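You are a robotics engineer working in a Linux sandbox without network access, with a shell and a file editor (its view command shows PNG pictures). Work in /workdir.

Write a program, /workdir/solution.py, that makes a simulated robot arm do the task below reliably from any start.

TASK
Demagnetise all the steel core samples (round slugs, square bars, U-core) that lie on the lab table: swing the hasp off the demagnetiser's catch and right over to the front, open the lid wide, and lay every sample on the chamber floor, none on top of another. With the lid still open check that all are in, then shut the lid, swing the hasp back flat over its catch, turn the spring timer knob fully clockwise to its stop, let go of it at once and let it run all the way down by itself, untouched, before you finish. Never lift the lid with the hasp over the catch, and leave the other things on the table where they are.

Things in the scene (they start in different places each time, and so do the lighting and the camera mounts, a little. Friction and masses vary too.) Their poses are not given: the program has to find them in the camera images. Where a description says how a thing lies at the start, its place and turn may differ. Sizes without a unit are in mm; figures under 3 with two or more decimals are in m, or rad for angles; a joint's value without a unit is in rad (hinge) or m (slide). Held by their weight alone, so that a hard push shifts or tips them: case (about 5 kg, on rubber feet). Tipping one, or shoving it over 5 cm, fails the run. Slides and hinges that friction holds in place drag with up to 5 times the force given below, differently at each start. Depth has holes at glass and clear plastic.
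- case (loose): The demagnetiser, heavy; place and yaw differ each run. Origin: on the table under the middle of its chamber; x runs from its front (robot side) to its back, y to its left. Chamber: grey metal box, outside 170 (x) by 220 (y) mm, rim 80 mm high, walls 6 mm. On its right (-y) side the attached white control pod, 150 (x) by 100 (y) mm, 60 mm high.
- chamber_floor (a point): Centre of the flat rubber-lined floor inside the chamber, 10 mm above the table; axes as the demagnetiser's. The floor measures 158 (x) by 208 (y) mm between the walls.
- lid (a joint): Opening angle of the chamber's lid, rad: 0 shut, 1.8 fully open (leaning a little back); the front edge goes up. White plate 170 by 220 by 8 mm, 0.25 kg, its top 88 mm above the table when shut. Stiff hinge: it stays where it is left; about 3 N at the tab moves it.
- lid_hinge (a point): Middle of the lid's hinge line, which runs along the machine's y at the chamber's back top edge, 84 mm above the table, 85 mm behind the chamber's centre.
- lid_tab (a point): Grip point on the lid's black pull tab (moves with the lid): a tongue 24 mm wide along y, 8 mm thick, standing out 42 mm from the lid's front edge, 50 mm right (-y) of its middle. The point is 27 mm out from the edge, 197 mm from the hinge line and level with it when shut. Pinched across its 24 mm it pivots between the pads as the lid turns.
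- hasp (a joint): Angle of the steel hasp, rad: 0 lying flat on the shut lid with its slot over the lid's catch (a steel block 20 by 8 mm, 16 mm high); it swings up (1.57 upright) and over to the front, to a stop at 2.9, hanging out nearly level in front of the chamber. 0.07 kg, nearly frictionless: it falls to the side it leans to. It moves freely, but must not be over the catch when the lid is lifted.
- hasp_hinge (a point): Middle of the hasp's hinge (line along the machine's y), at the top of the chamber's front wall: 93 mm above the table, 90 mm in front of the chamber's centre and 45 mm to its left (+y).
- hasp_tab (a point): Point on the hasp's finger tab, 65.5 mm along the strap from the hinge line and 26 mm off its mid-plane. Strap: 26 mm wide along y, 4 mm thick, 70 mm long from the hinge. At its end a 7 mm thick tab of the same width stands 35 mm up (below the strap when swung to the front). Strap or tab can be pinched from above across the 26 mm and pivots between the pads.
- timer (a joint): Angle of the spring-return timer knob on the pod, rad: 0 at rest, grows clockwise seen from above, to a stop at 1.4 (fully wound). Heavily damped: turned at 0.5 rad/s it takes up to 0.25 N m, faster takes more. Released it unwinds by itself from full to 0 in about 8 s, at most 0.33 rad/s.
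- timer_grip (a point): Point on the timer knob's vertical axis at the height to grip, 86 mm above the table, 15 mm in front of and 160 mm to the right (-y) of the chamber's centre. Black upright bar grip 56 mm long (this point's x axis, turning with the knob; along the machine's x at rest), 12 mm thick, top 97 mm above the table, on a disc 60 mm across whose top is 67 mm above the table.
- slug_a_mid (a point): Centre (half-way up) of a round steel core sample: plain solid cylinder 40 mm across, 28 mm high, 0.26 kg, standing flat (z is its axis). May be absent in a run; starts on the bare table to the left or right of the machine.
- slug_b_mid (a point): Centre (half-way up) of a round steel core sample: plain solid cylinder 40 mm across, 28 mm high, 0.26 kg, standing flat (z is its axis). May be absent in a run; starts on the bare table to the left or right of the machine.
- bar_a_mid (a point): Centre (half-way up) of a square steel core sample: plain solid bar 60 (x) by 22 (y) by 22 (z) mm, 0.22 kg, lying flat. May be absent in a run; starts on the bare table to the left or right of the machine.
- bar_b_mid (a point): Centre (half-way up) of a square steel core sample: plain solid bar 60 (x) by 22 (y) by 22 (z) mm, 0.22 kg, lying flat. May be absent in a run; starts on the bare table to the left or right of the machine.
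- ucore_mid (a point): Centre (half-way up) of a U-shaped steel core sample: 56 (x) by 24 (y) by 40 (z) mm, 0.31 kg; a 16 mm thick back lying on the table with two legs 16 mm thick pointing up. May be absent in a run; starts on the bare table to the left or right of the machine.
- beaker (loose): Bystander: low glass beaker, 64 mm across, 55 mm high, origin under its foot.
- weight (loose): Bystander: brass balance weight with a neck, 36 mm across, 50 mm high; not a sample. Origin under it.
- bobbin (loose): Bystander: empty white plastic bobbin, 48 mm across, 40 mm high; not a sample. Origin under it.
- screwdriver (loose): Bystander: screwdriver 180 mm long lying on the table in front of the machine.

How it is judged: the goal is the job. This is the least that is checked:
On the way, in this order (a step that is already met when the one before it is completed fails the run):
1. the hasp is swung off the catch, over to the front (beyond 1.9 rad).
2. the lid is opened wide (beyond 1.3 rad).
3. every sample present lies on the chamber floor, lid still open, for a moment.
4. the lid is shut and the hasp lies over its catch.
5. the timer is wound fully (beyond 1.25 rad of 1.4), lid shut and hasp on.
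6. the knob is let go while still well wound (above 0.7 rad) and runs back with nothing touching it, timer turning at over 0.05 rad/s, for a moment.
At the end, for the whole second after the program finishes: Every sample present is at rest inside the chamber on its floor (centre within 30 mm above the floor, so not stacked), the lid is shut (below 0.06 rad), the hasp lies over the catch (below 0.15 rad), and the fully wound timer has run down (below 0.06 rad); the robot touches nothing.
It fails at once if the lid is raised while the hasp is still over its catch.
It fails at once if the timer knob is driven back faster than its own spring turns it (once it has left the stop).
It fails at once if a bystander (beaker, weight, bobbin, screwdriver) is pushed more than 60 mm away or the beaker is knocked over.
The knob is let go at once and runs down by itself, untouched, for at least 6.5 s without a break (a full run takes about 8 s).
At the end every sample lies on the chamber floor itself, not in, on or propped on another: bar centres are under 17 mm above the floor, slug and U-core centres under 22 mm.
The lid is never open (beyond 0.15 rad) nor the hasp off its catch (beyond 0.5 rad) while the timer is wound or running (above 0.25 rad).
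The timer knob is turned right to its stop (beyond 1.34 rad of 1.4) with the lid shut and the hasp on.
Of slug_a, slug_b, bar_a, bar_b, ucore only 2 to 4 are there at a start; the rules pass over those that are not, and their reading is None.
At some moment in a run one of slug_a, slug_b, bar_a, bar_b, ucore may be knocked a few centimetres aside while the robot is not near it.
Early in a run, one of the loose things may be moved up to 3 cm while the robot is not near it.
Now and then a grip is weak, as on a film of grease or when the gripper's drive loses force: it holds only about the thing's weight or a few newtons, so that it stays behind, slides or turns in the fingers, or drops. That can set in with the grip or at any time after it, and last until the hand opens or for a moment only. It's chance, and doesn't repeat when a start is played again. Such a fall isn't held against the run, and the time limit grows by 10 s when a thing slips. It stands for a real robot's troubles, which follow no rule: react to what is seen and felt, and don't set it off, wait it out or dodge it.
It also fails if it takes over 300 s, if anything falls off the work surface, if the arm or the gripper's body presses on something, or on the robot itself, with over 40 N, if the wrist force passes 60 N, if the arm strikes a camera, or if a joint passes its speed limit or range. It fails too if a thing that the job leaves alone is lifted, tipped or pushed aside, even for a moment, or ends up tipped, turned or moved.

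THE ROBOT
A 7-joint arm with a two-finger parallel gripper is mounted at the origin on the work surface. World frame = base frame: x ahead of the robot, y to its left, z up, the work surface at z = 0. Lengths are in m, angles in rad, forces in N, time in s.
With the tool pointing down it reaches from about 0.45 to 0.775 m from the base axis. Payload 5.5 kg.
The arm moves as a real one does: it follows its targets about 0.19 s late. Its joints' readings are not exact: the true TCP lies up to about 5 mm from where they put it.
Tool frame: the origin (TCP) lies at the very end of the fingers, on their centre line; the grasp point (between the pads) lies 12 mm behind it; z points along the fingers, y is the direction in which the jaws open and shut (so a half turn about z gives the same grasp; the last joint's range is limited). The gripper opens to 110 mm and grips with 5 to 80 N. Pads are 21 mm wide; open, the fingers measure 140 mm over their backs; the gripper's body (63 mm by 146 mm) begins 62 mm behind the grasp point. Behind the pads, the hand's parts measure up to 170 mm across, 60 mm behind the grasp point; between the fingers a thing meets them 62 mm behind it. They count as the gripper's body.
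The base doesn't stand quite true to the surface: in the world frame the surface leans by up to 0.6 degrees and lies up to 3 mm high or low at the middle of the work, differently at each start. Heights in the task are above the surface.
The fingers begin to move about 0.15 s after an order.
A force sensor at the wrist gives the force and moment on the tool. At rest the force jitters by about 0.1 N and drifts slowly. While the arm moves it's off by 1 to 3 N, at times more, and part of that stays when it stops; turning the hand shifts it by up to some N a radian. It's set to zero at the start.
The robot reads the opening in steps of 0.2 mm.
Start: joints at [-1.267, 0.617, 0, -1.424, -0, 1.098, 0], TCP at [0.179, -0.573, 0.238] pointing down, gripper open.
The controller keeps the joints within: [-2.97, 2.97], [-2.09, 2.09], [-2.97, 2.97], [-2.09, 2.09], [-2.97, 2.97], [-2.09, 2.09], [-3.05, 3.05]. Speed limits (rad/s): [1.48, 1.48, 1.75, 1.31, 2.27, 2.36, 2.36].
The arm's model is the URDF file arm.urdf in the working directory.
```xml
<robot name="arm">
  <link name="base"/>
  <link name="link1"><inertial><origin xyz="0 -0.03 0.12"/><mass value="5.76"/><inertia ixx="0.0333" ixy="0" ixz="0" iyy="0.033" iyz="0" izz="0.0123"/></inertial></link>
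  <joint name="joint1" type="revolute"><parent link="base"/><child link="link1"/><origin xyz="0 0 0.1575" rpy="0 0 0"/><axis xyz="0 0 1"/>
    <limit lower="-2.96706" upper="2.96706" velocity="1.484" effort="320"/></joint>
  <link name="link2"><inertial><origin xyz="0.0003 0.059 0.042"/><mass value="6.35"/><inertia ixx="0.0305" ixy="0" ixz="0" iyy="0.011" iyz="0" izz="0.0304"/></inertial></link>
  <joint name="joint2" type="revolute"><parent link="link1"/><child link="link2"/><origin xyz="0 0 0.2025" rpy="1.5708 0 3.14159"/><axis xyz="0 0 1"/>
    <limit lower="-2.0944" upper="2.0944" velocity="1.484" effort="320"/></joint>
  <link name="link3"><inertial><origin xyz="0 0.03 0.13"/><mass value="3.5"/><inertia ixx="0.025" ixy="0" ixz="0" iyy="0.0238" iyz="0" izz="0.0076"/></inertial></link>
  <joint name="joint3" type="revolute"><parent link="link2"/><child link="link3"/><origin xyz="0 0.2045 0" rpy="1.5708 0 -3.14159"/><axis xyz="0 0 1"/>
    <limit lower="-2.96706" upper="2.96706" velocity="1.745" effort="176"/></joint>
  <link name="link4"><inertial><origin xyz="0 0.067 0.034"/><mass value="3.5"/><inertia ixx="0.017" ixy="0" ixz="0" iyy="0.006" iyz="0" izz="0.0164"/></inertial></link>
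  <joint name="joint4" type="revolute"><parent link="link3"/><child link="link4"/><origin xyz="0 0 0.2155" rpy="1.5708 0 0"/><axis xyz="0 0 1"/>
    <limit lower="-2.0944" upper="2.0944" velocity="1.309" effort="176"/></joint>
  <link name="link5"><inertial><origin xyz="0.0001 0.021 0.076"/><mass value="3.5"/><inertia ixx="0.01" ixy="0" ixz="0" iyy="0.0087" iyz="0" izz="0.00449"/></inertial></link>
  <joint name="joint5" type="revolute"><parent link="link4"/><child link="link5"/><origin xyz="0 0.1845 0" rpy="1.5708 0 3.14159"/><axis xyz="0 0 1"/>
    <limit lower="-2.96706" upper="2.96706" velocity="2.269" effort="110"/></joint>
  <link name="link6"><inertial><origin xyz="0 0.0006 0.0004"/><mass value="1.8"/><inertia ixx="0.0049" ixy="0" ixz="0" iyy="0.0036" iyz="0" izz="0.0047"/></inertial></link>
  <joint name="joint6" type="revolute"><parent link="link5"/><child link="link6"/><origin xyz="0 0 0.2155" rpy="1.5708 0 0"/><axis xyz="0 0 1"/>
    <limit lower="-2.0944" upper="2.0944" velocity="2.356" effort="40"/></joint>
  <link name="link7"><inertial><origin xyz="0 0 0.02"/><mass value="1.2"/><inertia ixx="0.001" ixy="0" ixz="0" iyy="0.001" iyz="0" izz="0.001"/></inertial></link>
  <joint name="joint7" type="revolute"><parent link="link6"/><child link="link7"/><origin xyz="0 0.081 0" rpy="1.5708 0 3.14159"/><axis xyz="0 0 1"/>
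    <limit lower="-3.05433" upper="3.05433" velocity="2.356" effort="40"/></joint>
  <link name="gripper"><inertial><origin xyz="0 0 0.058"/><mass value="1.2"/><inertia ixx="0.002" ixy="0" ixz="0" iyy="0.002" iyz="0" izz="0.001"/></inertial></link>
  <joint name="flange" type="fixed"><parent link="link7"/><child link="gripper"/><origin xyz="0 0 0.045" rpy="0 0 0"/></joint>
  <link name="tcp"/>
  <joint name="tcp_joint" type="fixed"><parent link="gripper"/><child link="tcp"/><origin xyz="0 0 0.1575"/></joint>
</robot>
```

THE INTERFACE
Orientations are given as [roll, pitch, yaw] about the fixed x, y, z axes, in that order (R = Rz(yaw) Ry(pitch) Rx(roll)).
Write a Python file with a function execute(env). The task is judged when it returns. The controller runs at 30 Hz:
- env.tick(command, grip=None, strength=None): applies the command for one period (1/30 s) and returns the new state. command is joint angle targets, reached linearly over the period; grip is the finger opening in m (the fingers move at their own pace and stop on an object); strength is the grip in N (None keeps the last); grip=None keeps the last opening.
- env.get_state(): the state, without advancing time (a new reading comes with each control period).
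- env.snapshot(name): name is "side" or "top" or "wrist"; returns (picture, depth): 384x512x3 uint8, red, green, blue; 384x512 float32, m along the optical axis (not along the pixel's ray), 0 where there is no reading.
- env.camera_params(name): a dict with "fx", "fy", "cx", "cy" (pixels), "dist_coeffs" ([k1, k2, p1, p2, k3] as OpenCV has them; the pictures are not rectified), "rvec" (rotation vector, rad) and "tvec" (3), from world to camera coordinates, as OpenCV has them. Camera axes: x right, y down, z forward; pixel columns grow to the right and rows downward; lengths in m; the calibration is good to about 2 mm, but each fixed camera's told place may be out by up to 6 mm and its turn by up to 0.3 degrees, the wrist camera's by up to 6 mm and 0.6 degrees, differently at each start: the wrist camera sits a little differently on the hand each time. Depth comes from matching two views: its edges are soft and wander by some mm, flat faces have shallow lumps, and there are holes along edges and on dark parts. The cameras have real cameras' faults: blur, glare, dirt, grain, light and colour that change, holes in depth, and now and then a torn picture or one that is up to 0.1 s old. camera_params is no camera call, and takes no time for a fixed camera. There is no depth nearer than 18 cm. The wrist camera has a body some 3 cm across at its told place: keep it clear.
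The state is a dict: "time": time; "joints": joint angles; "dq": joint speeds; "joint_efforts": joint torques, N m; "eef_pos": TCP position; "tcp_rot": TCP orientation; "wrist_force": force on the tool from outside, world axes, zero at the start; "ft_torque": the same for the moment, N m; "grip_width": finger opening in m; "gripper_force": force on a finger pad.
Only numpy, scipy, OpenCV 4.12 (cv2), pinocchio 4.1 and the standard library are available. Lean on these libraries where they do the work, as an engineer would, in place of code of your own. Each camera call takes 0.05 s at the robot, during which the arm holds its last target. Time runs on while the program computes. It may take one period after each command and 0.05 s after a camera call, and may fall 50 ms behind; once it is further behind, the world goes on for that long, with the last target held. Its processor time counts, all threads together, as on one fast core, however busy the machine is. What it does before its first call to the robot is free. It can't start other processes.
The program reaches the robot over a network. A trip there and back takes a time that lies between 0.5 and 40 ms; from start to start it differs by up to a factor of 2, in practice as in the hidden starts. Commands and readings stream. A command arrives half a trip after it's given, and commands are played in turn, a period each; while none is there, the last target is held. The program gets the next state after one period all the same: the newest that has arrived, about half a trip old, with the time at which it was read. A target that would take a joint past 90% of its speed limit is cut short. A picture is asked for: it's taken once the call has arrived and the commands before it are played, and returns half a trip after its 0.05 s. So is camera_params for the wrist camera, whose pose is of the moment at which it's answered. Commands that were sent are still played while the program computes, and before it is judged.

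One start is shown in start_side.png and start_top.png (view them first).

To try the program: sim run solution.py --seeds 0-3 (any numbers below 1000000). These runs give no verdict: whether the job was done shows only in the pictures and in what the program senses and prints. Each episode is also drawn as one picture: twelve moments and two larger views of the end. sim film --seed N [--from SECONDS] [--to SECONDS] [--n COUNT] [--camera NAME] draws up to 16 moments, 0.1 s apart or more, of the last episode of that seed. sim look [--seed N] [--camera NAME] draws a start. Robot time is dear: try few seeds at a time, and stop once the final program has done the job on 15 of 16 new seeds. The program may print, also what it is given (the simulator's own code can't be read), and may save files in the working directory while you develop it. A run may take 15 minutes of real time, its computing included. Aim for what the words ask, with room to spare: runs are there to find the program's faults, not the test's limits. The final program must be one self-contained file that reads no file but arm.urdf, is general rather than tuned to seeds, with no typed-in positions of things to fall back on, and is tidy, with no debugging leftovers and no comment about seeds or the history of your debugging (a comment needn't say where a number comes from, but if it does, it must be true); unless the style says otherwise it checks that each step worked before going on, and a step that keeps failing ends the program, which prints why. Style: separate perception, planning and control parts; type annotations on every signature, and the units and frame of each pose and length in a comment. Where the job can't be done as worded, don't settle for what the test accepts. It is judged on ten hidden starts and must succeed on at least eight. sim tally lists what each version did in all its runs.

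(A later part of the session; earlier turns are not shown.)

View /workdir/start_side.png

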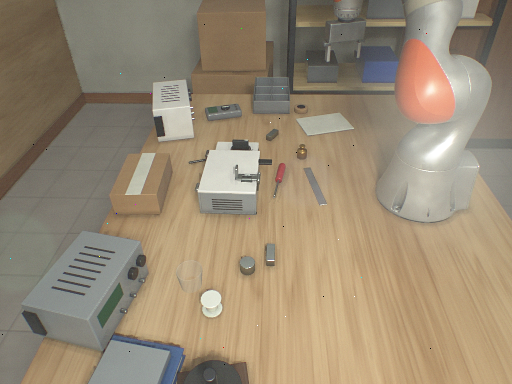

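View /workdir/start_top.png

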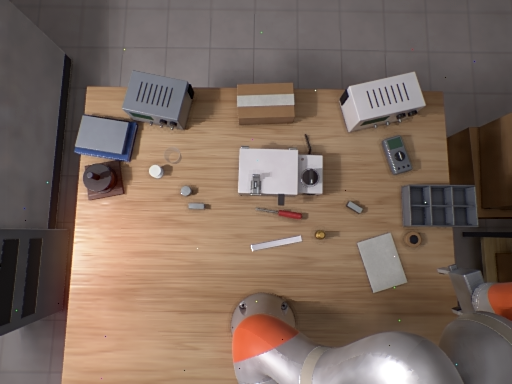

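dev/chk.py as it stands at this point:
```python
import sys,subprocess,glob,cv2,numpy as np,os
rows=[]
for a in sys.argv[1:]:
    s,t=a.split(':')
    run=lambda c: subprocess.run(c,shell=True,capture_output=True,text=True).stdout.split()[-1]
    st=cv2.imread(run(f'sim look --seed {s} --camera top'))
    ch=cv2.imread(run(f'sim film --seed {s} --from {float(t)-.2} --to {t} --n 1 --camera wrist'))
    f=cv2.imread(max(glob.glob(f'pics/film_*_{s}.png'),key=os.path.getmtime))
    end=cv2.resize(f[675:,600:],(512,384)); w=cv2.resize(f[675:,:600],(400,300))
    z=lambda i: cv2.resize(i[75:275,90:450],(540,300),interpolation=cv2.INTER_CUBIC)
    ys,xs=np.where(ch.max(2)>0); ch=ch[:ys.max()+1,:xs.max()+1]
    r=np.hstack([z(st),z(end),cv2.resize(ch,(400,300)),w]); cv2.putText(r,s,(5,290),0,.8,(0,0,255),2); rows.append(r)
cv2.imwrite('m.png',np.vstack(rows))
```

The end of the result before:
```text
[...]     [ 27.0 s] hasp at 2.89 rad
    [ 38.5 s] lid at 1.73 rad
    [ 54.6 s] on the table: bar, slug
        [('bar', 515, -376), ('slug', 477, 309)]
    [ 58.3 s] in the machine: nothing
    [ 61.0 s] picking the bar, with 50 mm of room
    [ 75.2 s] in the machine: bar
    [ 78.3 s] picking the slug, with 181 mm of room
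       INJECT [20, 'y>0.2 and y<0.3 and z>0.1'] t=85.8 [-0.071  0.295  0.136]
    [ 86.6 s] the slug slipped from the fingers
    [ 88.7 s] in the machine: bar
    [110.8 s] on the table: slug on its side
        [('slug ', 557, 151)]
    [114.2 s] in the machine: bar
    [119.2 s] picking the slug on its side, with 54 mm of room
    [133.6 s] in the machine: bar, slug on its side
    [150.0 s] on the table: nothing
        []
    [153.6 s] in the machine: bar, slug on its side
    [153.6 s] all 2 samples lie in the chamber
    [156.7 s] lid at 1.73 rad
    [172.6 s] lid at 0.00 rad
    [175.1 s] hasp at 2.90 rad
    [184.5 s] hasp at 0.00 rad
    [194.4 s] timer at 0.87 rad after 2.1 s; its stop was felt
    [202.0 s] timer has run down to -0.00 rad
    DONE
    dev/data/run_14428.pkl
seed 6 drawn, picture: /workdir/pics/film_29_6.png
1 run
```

```bash
cd /workdir; md5sum solution.py; F='hasp at (0.0|-0.0|2.89|2.90)|in the machine|drawn|printed|lid at (1.7|0.0[01]|-0.0)|camera|picking.*with [0-9][0-9]+ mm|table: nothing|run down'; sim run solution.py --seeds 200-205 > dev/f1.txt; grep -vE "$F" dev/f1.txt
```

```text
352e42f2c4f1ad535ddeecc9baaef483  solution.py
seed 200: ran (165.42 s, 5.05 s of it while the program computed)
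  peaks (forces smoothed over 0.04 s; joint_speed as a share of its limit): {'wrist_N': 32.95, 'joint_speed': 0.63}
    [ 53.3 s] on the table: slug, bar
    [113.6 s] all 2 samples lie in the chamber
    [155.2 s] timer at 0.86 rad after 2.1 s; its stop was felt
    Done: the samples are demagnetised.
seed 201: ran (163.1 s, 5.35 s of it while the program computed)
  peaks (forces smoothed over 0.04 s; joint_speed as a share of its limit): {'wrist_N': 28.52, 'joint_speed': 0.62}
    [ 52.9 s] on the table: bar, bar
    [112.5 s] all 2 samples lie in the chamber
    [153.1 s] timer at 0.86 rad after 2.1 s; its stop was felt
    Done: the samples are demagnetised.
seed 202: ran (216.94 s, 7.04 s of it while the program computed)
  peaks (forces smoothed over 0.04 s; joint_speed as a share of its limit): {'wrist_N': 32.94, 'joint_speed': 0.64}
    [ 52.4 s] on the table: slug, bar, U-core, slug
    [ 66.1 s] the slug slipped from the fingers
    [166.1 s] all 4 samples lie in the chamber
    [207.0 s] timer at 0.87 rad after 2.1 s; its stop was felt
    Done: the samples are demagnetised.
seed 203: ran (159.82 s, 4.92 s of it while the program computed)
  peaks (forces smoothed over 0.04 s; joint_speed as a share of its limit): {'wrist_N': 32.17, 'joint_speed': 0.63}
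    [ 52.4 s] on the table: slug, slug
    [109.0 s] all 2 samples lie in the chamber
    [149.8 s] timer at 0.88 rad after 2.0 s; its stop was felt
    Done: the samples are demagnetised.
seed 204: ran (188.26 s, 5.8 s of it while the program computed)
  peaks (forces smoothed over 0.04 s; joint_speed as a share of its limit): {'wrist_N': 32.44, 'joint_speed': 0.63}
    [ 53.2 s] on the table: bar, U-core, bar
    [136.7 s] all 3 samples lie in the chamber
    [178.1 s] timer at 0.85 rad after 2.1 s; its stop was felt
    Done: the samples are demagnetised.
seed 205: ran (171.26 s, 5.96 s of it while the program computed)
  peaks (forces smoothed over 0.04 s; joint_speed as a share of its limit): {'wrist_N': 32.87, 'joint_speed': 0.63}
    [ 54.8 s] on the table: bar, slug
    [119.8 s] all 2 samples lie in the chamber
    [161.1 s] timer at 0.85 rad after 2.1 s; its stop was felt
    Done: the samples are demagnetised.
6 run
```

```bash
cd /workdir; F='hasp at (0.0|-0.0|2.89|2.90)|in the machine|drawn|printed|lid at (1.7|0.0[01]|-0.0)|camera|picking.*with [0-9][0-9]+ mm|table: nothing|run down'; sim run solution.py --seeds 206-210 > dev/f2.txt; grep -vE "$F" dev/f2.txt; python3 dev/chk.py 200:113.4 201:112.3 202:165.9 203:108.8 204:136.5 205:119.6
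```

View /workdir/m.png

```text
seed 206: ran (193.95 s, 5.58 s of it while the program computed)
  peaks (forces smoothed over 0.04 s; joint_speed as a share of its limit): {'wrist_N': 31.65, 'joint_speed': 0.63}
    [ 52.1 s] on the table: slug, U-core, bar
    [142.5 s] all 3 samples lie in the chamber
    [183.9 s] timer at 0.87 rad after 2.1 s; its stop was felt
    Done: the samples are demagnetised.
seed 207: ran (161.02 s, 4.99 s of it while the program computed)
  peaks (forces smoothed over 0.04 s; joint_speed as a share of its limit): {'wrist_N': 29.92, 'joint_speed': 0.63}
    [ 53.4 s] on the table: slug, slug
    [110.4 s] all 2 samples lie in the chamber
    [151.0 s] timer at 0.87 rad after 2.1 s; its stop was felt
    Done: the samples are demagnetised.
seed 208: ran (188.82 s, 5.82 s of it while the program computed)
  peaks (forces smoothed over 0.04 s; joint_speed as a share of its limit): {'wrist_N': 26.39, 'joint_speed': 0.64}
    [ 53.4 s] on the table: U-core, slug, bar
    [138.3 s] all 3 samples lie in the chamber
    [159.6 s] hasp at 2.88 rad
    [178.9 s] timer at 0.86 rad after 2.1 s; its stop was felt
    Done: the samples are demagnetised.
seed 209: ran (227.88 s, 6.68 s of it while the program computed)
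  peaks (forces smoothed over 0.04 s; joint_speed as a share of its limit): {'wrist_N': 29.82, 'joint_speed': 0.64}
    [ 54.0 s] on the table: slug, U-core, bar, slug
    [ 89.0 s] the U-core slipped from the fingers
    [176.3 s] all 4 samples lie in the chamber
    [217.7 s] timer at 0.86 rad after 2.1 s; its stop was felt
    Done: the samples are demagnetised.
seed 210: ran (204.27 s, 6.02 s of it while the program computed)
  peaks (forces smoothed over 0.04 s; joint_speed as a share of its limit): {'wrist_N': 30.42, 'joint_speed': 0.63}
    [ 53.0 s] on the table: slug, slug, U-core, bar
    [153.4 s] all 4 samples lie in the chamber
    [194.4 s] timer at 0.85 rad after 2.1 s; its stop was felt
    Done: the samples are demagnetised.
5 run
```

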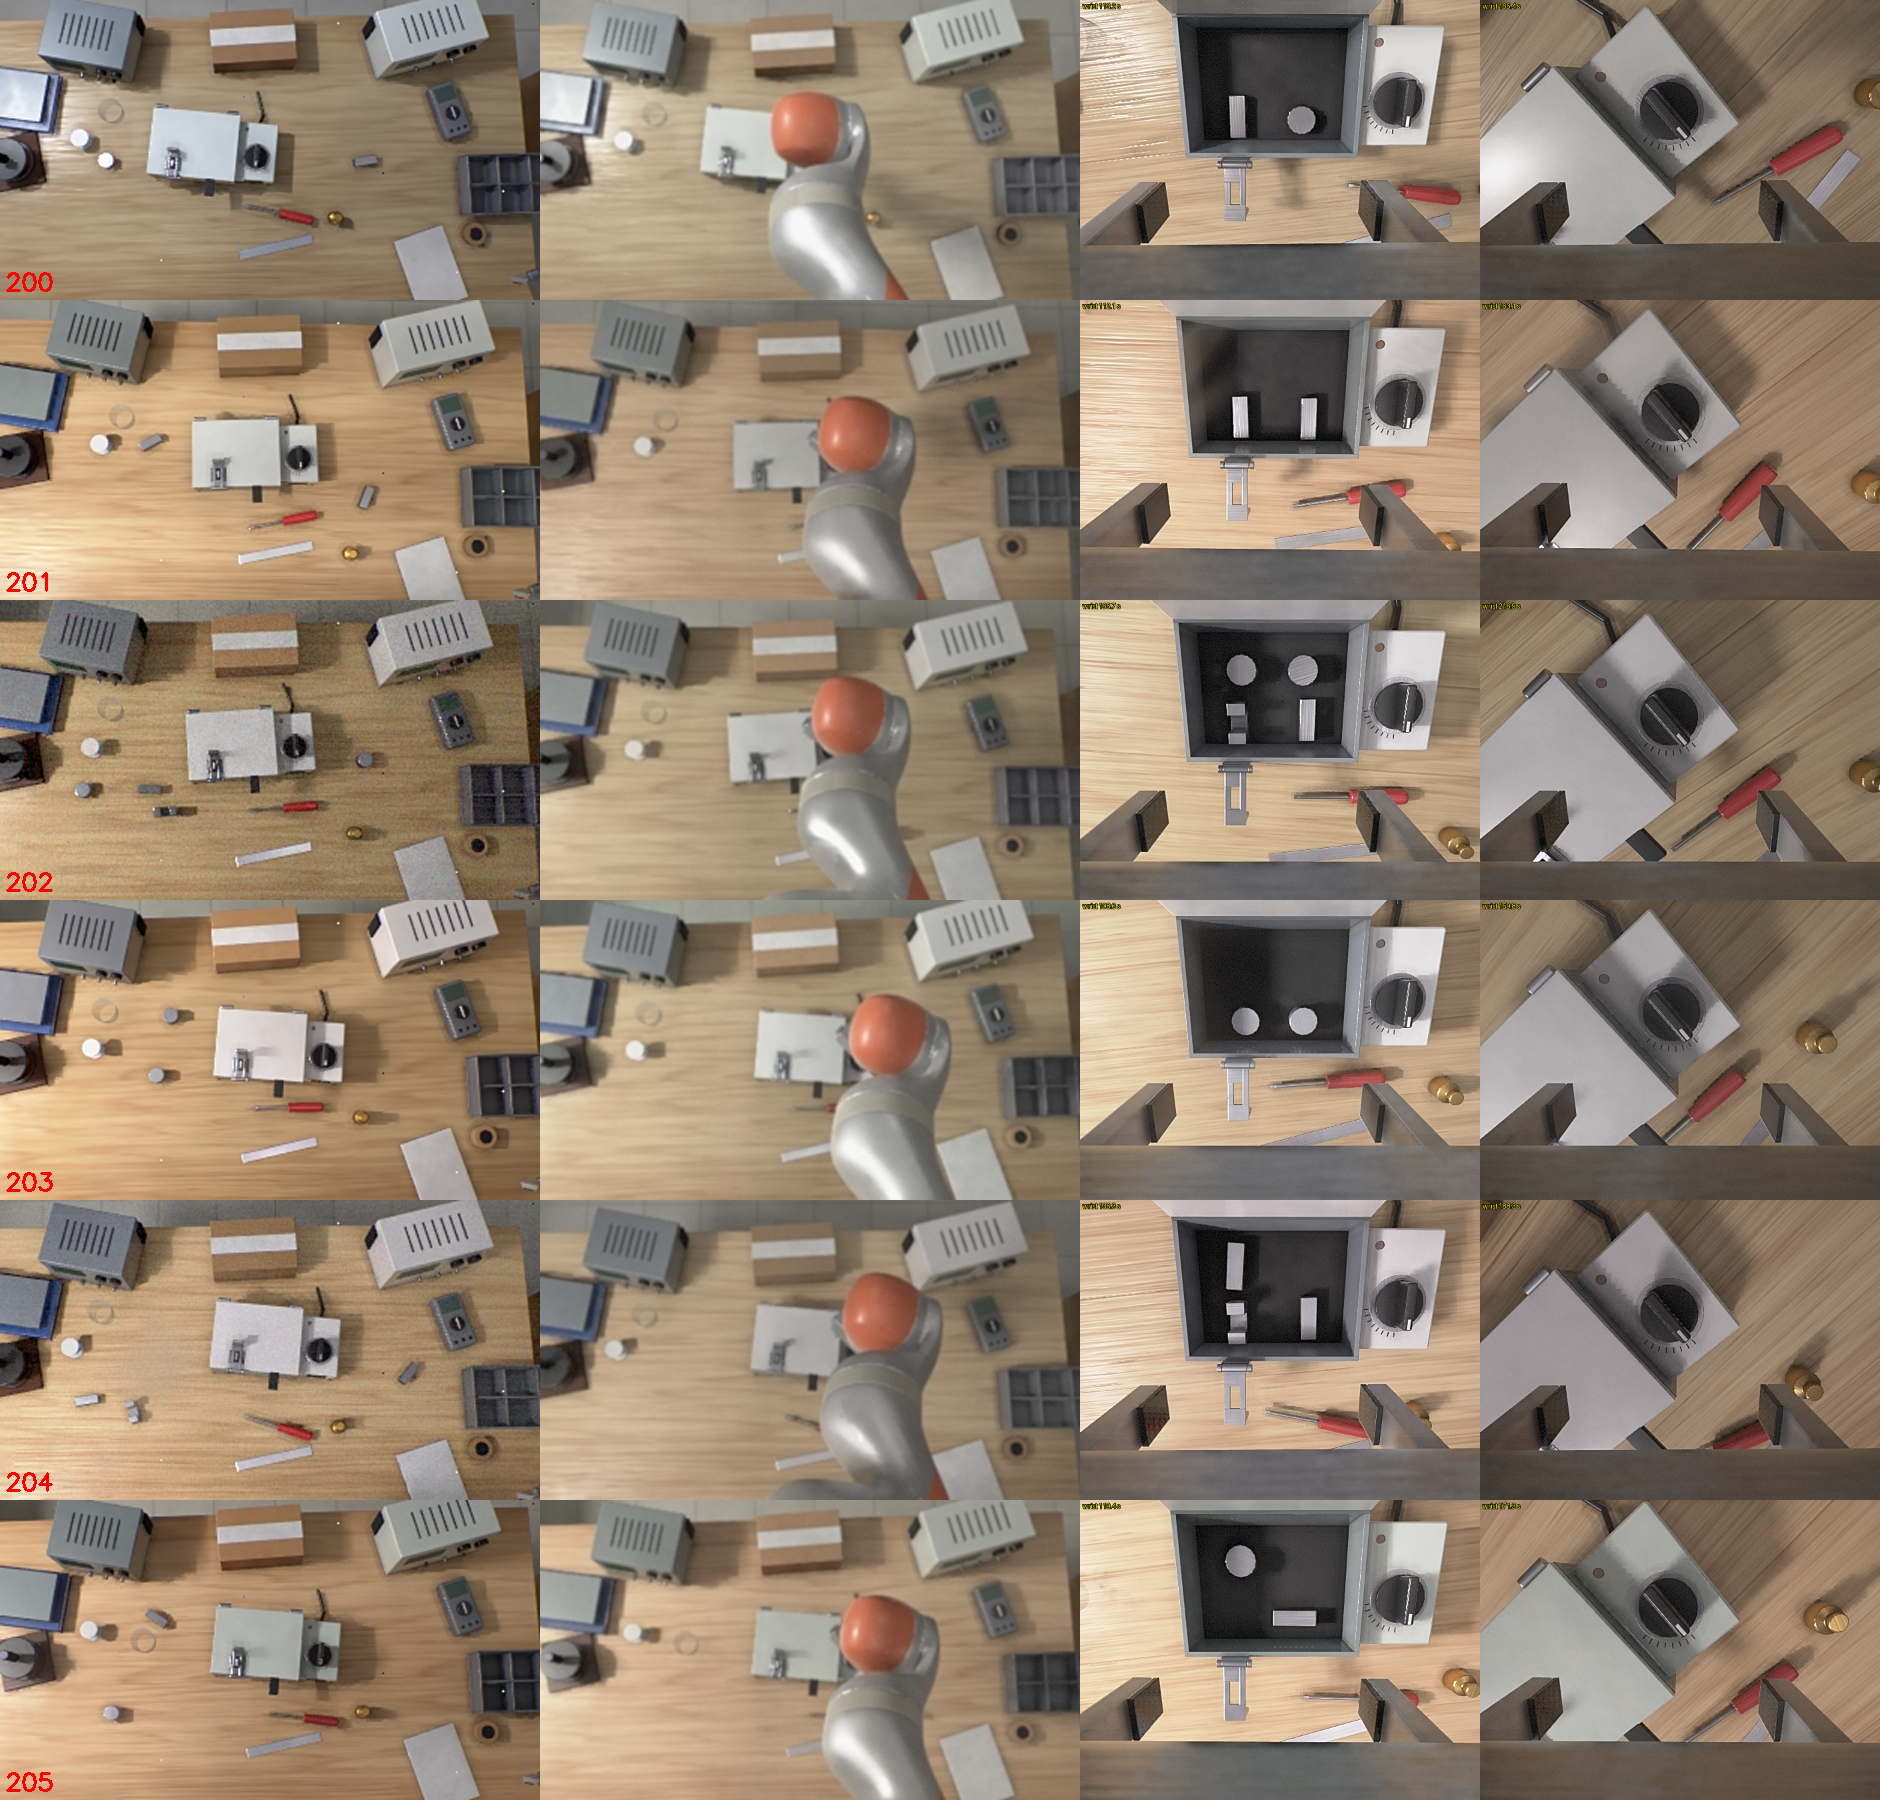

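```bash
cd /workdir; F='hasp at (0.0|-0.0|2.8|2.90)|in the machine|drawn|printed|lid at (1.7|0.0[01]|-0.0)|camera|picking.*with [0-9][0-9]+ mm|table: nothing|run down'; sim run solution.py --seeds 211-215 > dev/f3.txt; grep -vE "$F" dev/f3.txt; A=$(cat dev/f2.txt dev/f3.txt | awk '/^seed [0-9]+: /{s=$2; sub(":","",s)} /samples lie in/{t=$0; sub(/.*\[ */,"",t); sub(/ s\].*/,"",t); printf "%s:%.1f ", s, t-0.2}'); set -- $A; python3 dev/chk.py $1 $2 $3 $4 $5; mv m.png m1.png; shift 5; python3 dev/chk.py $@; md5sum solution.py; sim tally | tail -30
```

View /workdir/m1.png

View /workdir/m.png

```text
seed 211: ran (163.45 s, 5.36 s of it while the program computed)
  peaks (forces smoothed over 0.04 s; joint_speed as a share of its limit): {'wrist_N': 31.08, 'joint_speed': 0.62}
    [ 53.4 s] on the table: slug, bar
    [112.6 s] all 2 samples lie in the chamber
    [153.4 s] timer at 0.87 rad after 2.1 s; its stop was felt
    Done: the samples are demagnetised.
seed 212: ran (207.55 s, 6.39 s of it while the program computed)
  peaks (forces smoothed over 0.04 s; joint_speed as a share of its limit): {'wrist_N': 28.91, 'joint_speed': 0.63}
    [ 53.1 s] on the table: U-core, bar, slug, slug
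    [156.7 s] all 4 samples lie in the chamber
    [197.7 s] timer at 0.86 rad after 2.1 s; its stop was felt
    Done: the samples are demagnetised.
seed 213: ran (198.51 s, 6.85 s of it while the program computed)
  peaks (forces smoothed over 0.04 s; joint_speed as a share of its limit): {'wrist_N': 28.74, 'joint_speed': 0.63}
    [ 53.5 s] on the table: slug, bar, U-core
    [ 66.5 s] the slug slipped from the fingers
    [148.0 s] all 3 samples lie in the chamber
    [188.6 s] timer at 0.87 rad after 2.0 s; its stop was felt
    Done: the samples are demagnetised.
seed 214: ran (162.99 s, 5.28 s of it while the program computed)
  peaks (forces smoothed over 0.04 s; joint_speed as a share of its limit): {'wrist_N': 29.03, 'joint_speed': 0.63}
    [ 53.3 s] on the table: U-core, bar
    [112.4 s] all 2 samples lie in the chamber
    [153.1 s] timer at 0.86 rad after 2.1 s; its stop was felt
    Done: the samples are demagnetised.
seed 215: ran (166.34 s, 5.13 s of it while the program computed)
  peaks (forces smoothed over 0.04 s; joint_speed as a share of its limit): {'wrist_N': 27.94, 'joint_speed': 0.63}
    [ 53.7 s] on the table: bar, U-core
    [115.2 s] all 2 samples lie in the chamber
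    [156.2 s] timer at 0.85 rad after 2.1 s; its stop was felt
    Done: the samples are demagnetised.
5 run
352e42f2c4f1ad535ddeecc9baaef483  solution.py
version 1, dev/probe.py: 1 runs, on seeds 4; peak wrist force 4 N, highest fall 0 mm, largest shift of a thing to be left alone 0 mm
version 2, dev/run.py: 3 runs, on seeds 4-5; peak wrist force 62 N, highest fall 0 mm, largest shift of a thing to be left alone 0 mm
version 3, dev/probe2.py: 1 runs, on seeds 4; peak wrist force 2 N, highest fall 0 mm, largest shift of a thing to be left alone 0 mm
version 4, dev/run.py: 4 runs, on seeds 0-3; peak wrist force 24 N, highest fall 0 mm, largest shift of a thing to be left alone 0 mm
version 5, dev/inj.py: 8 runs, on seeds 2-3,6; peak wrist force 46 N, highest fall 97 mm, largest shift of a thing to be left alone 0 mm
version 6, dev/stand.py: 1 runs, on seeds 6; peak wrist force 43 N, highest fall 0 mm, largest shift of a thing to be left alone 0 mm
version 7, dev/stand.py: 1 runs, on seeds 6; peak wrist force 16 N, highest fall 6 mm, largest shift of a thing to be left alone 0 mm
version 8, solution.py: 10 runs, on seeds 100-109; peak wrist force 32 N, highest fall 0 mm, largest shift of a thing to be left alone 0 mm
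version 9, solution.py as it stands: 16 runs, on seeds 200-215; peak wrist force 33 N, highest fall 50 mm, largest shift of a thing to be left alone 0 mm
```

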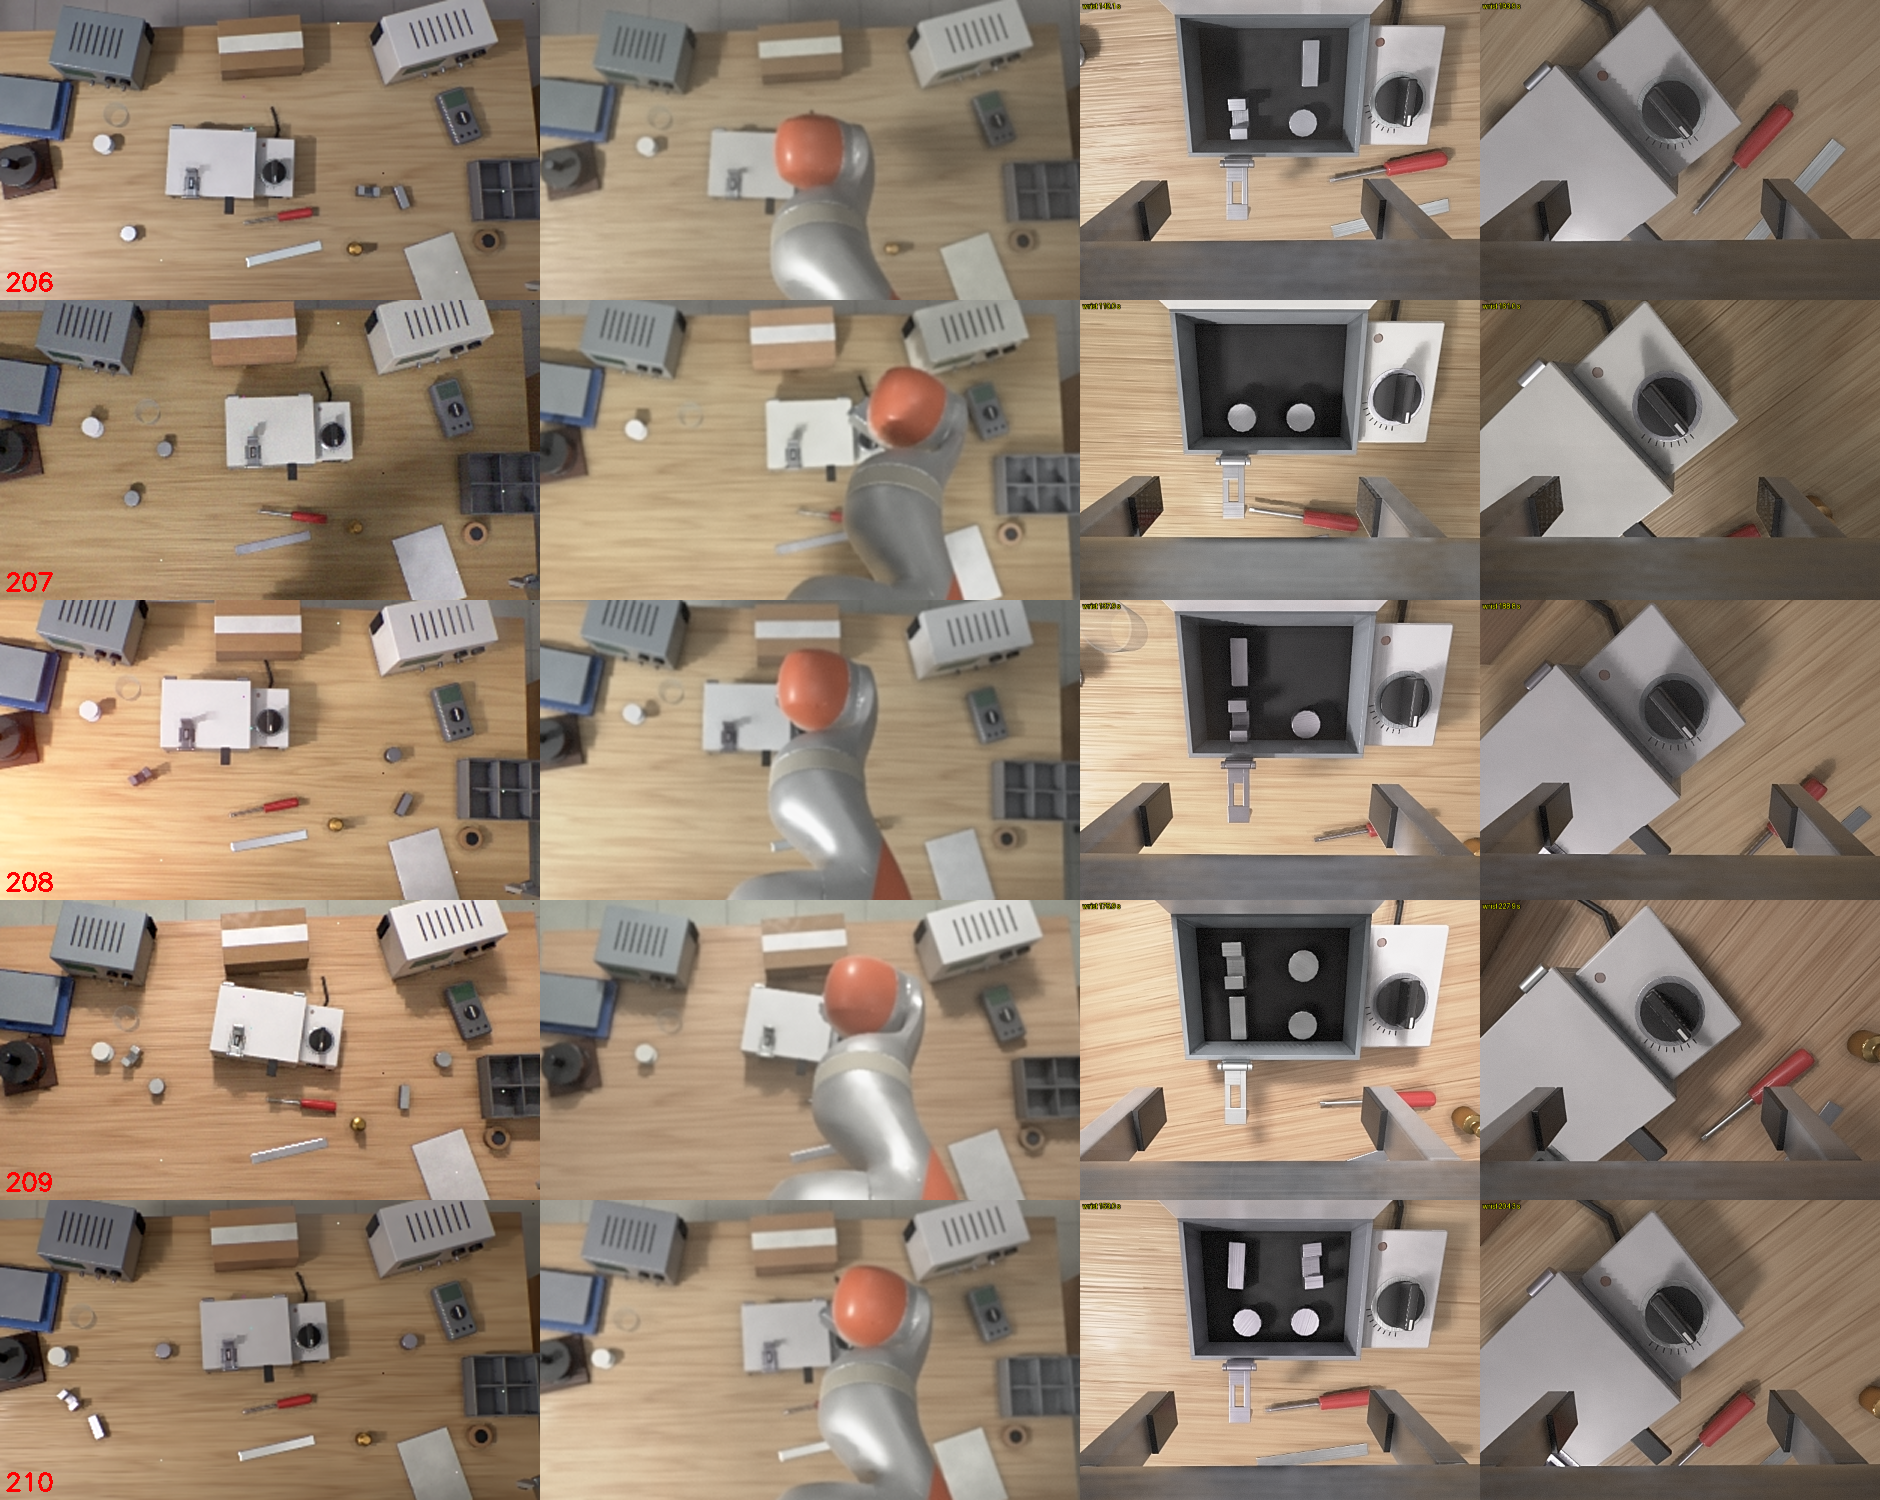

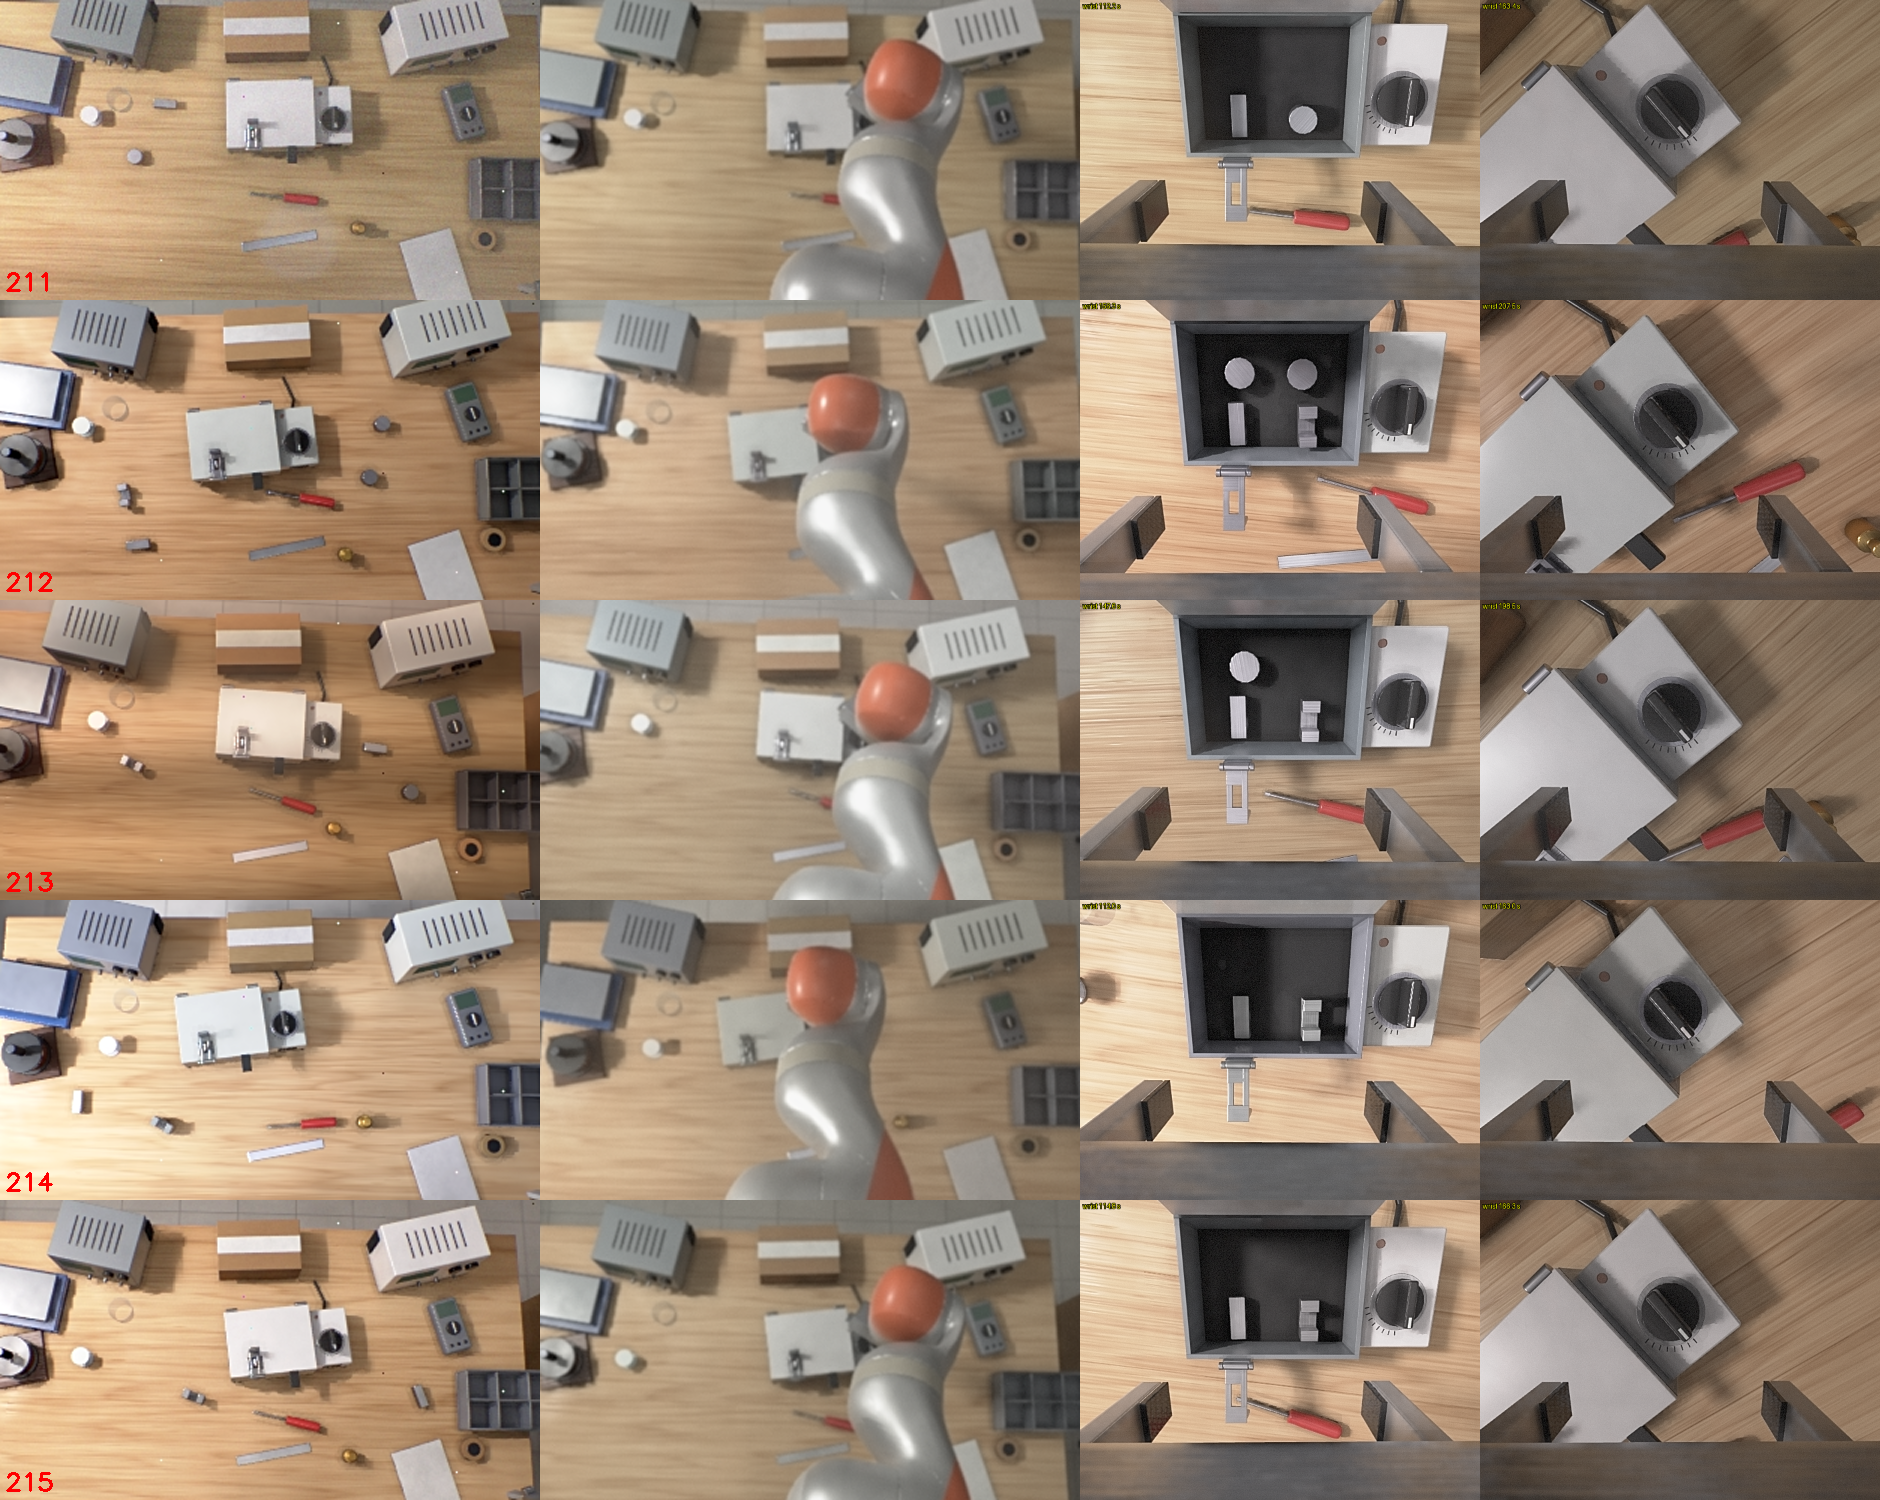

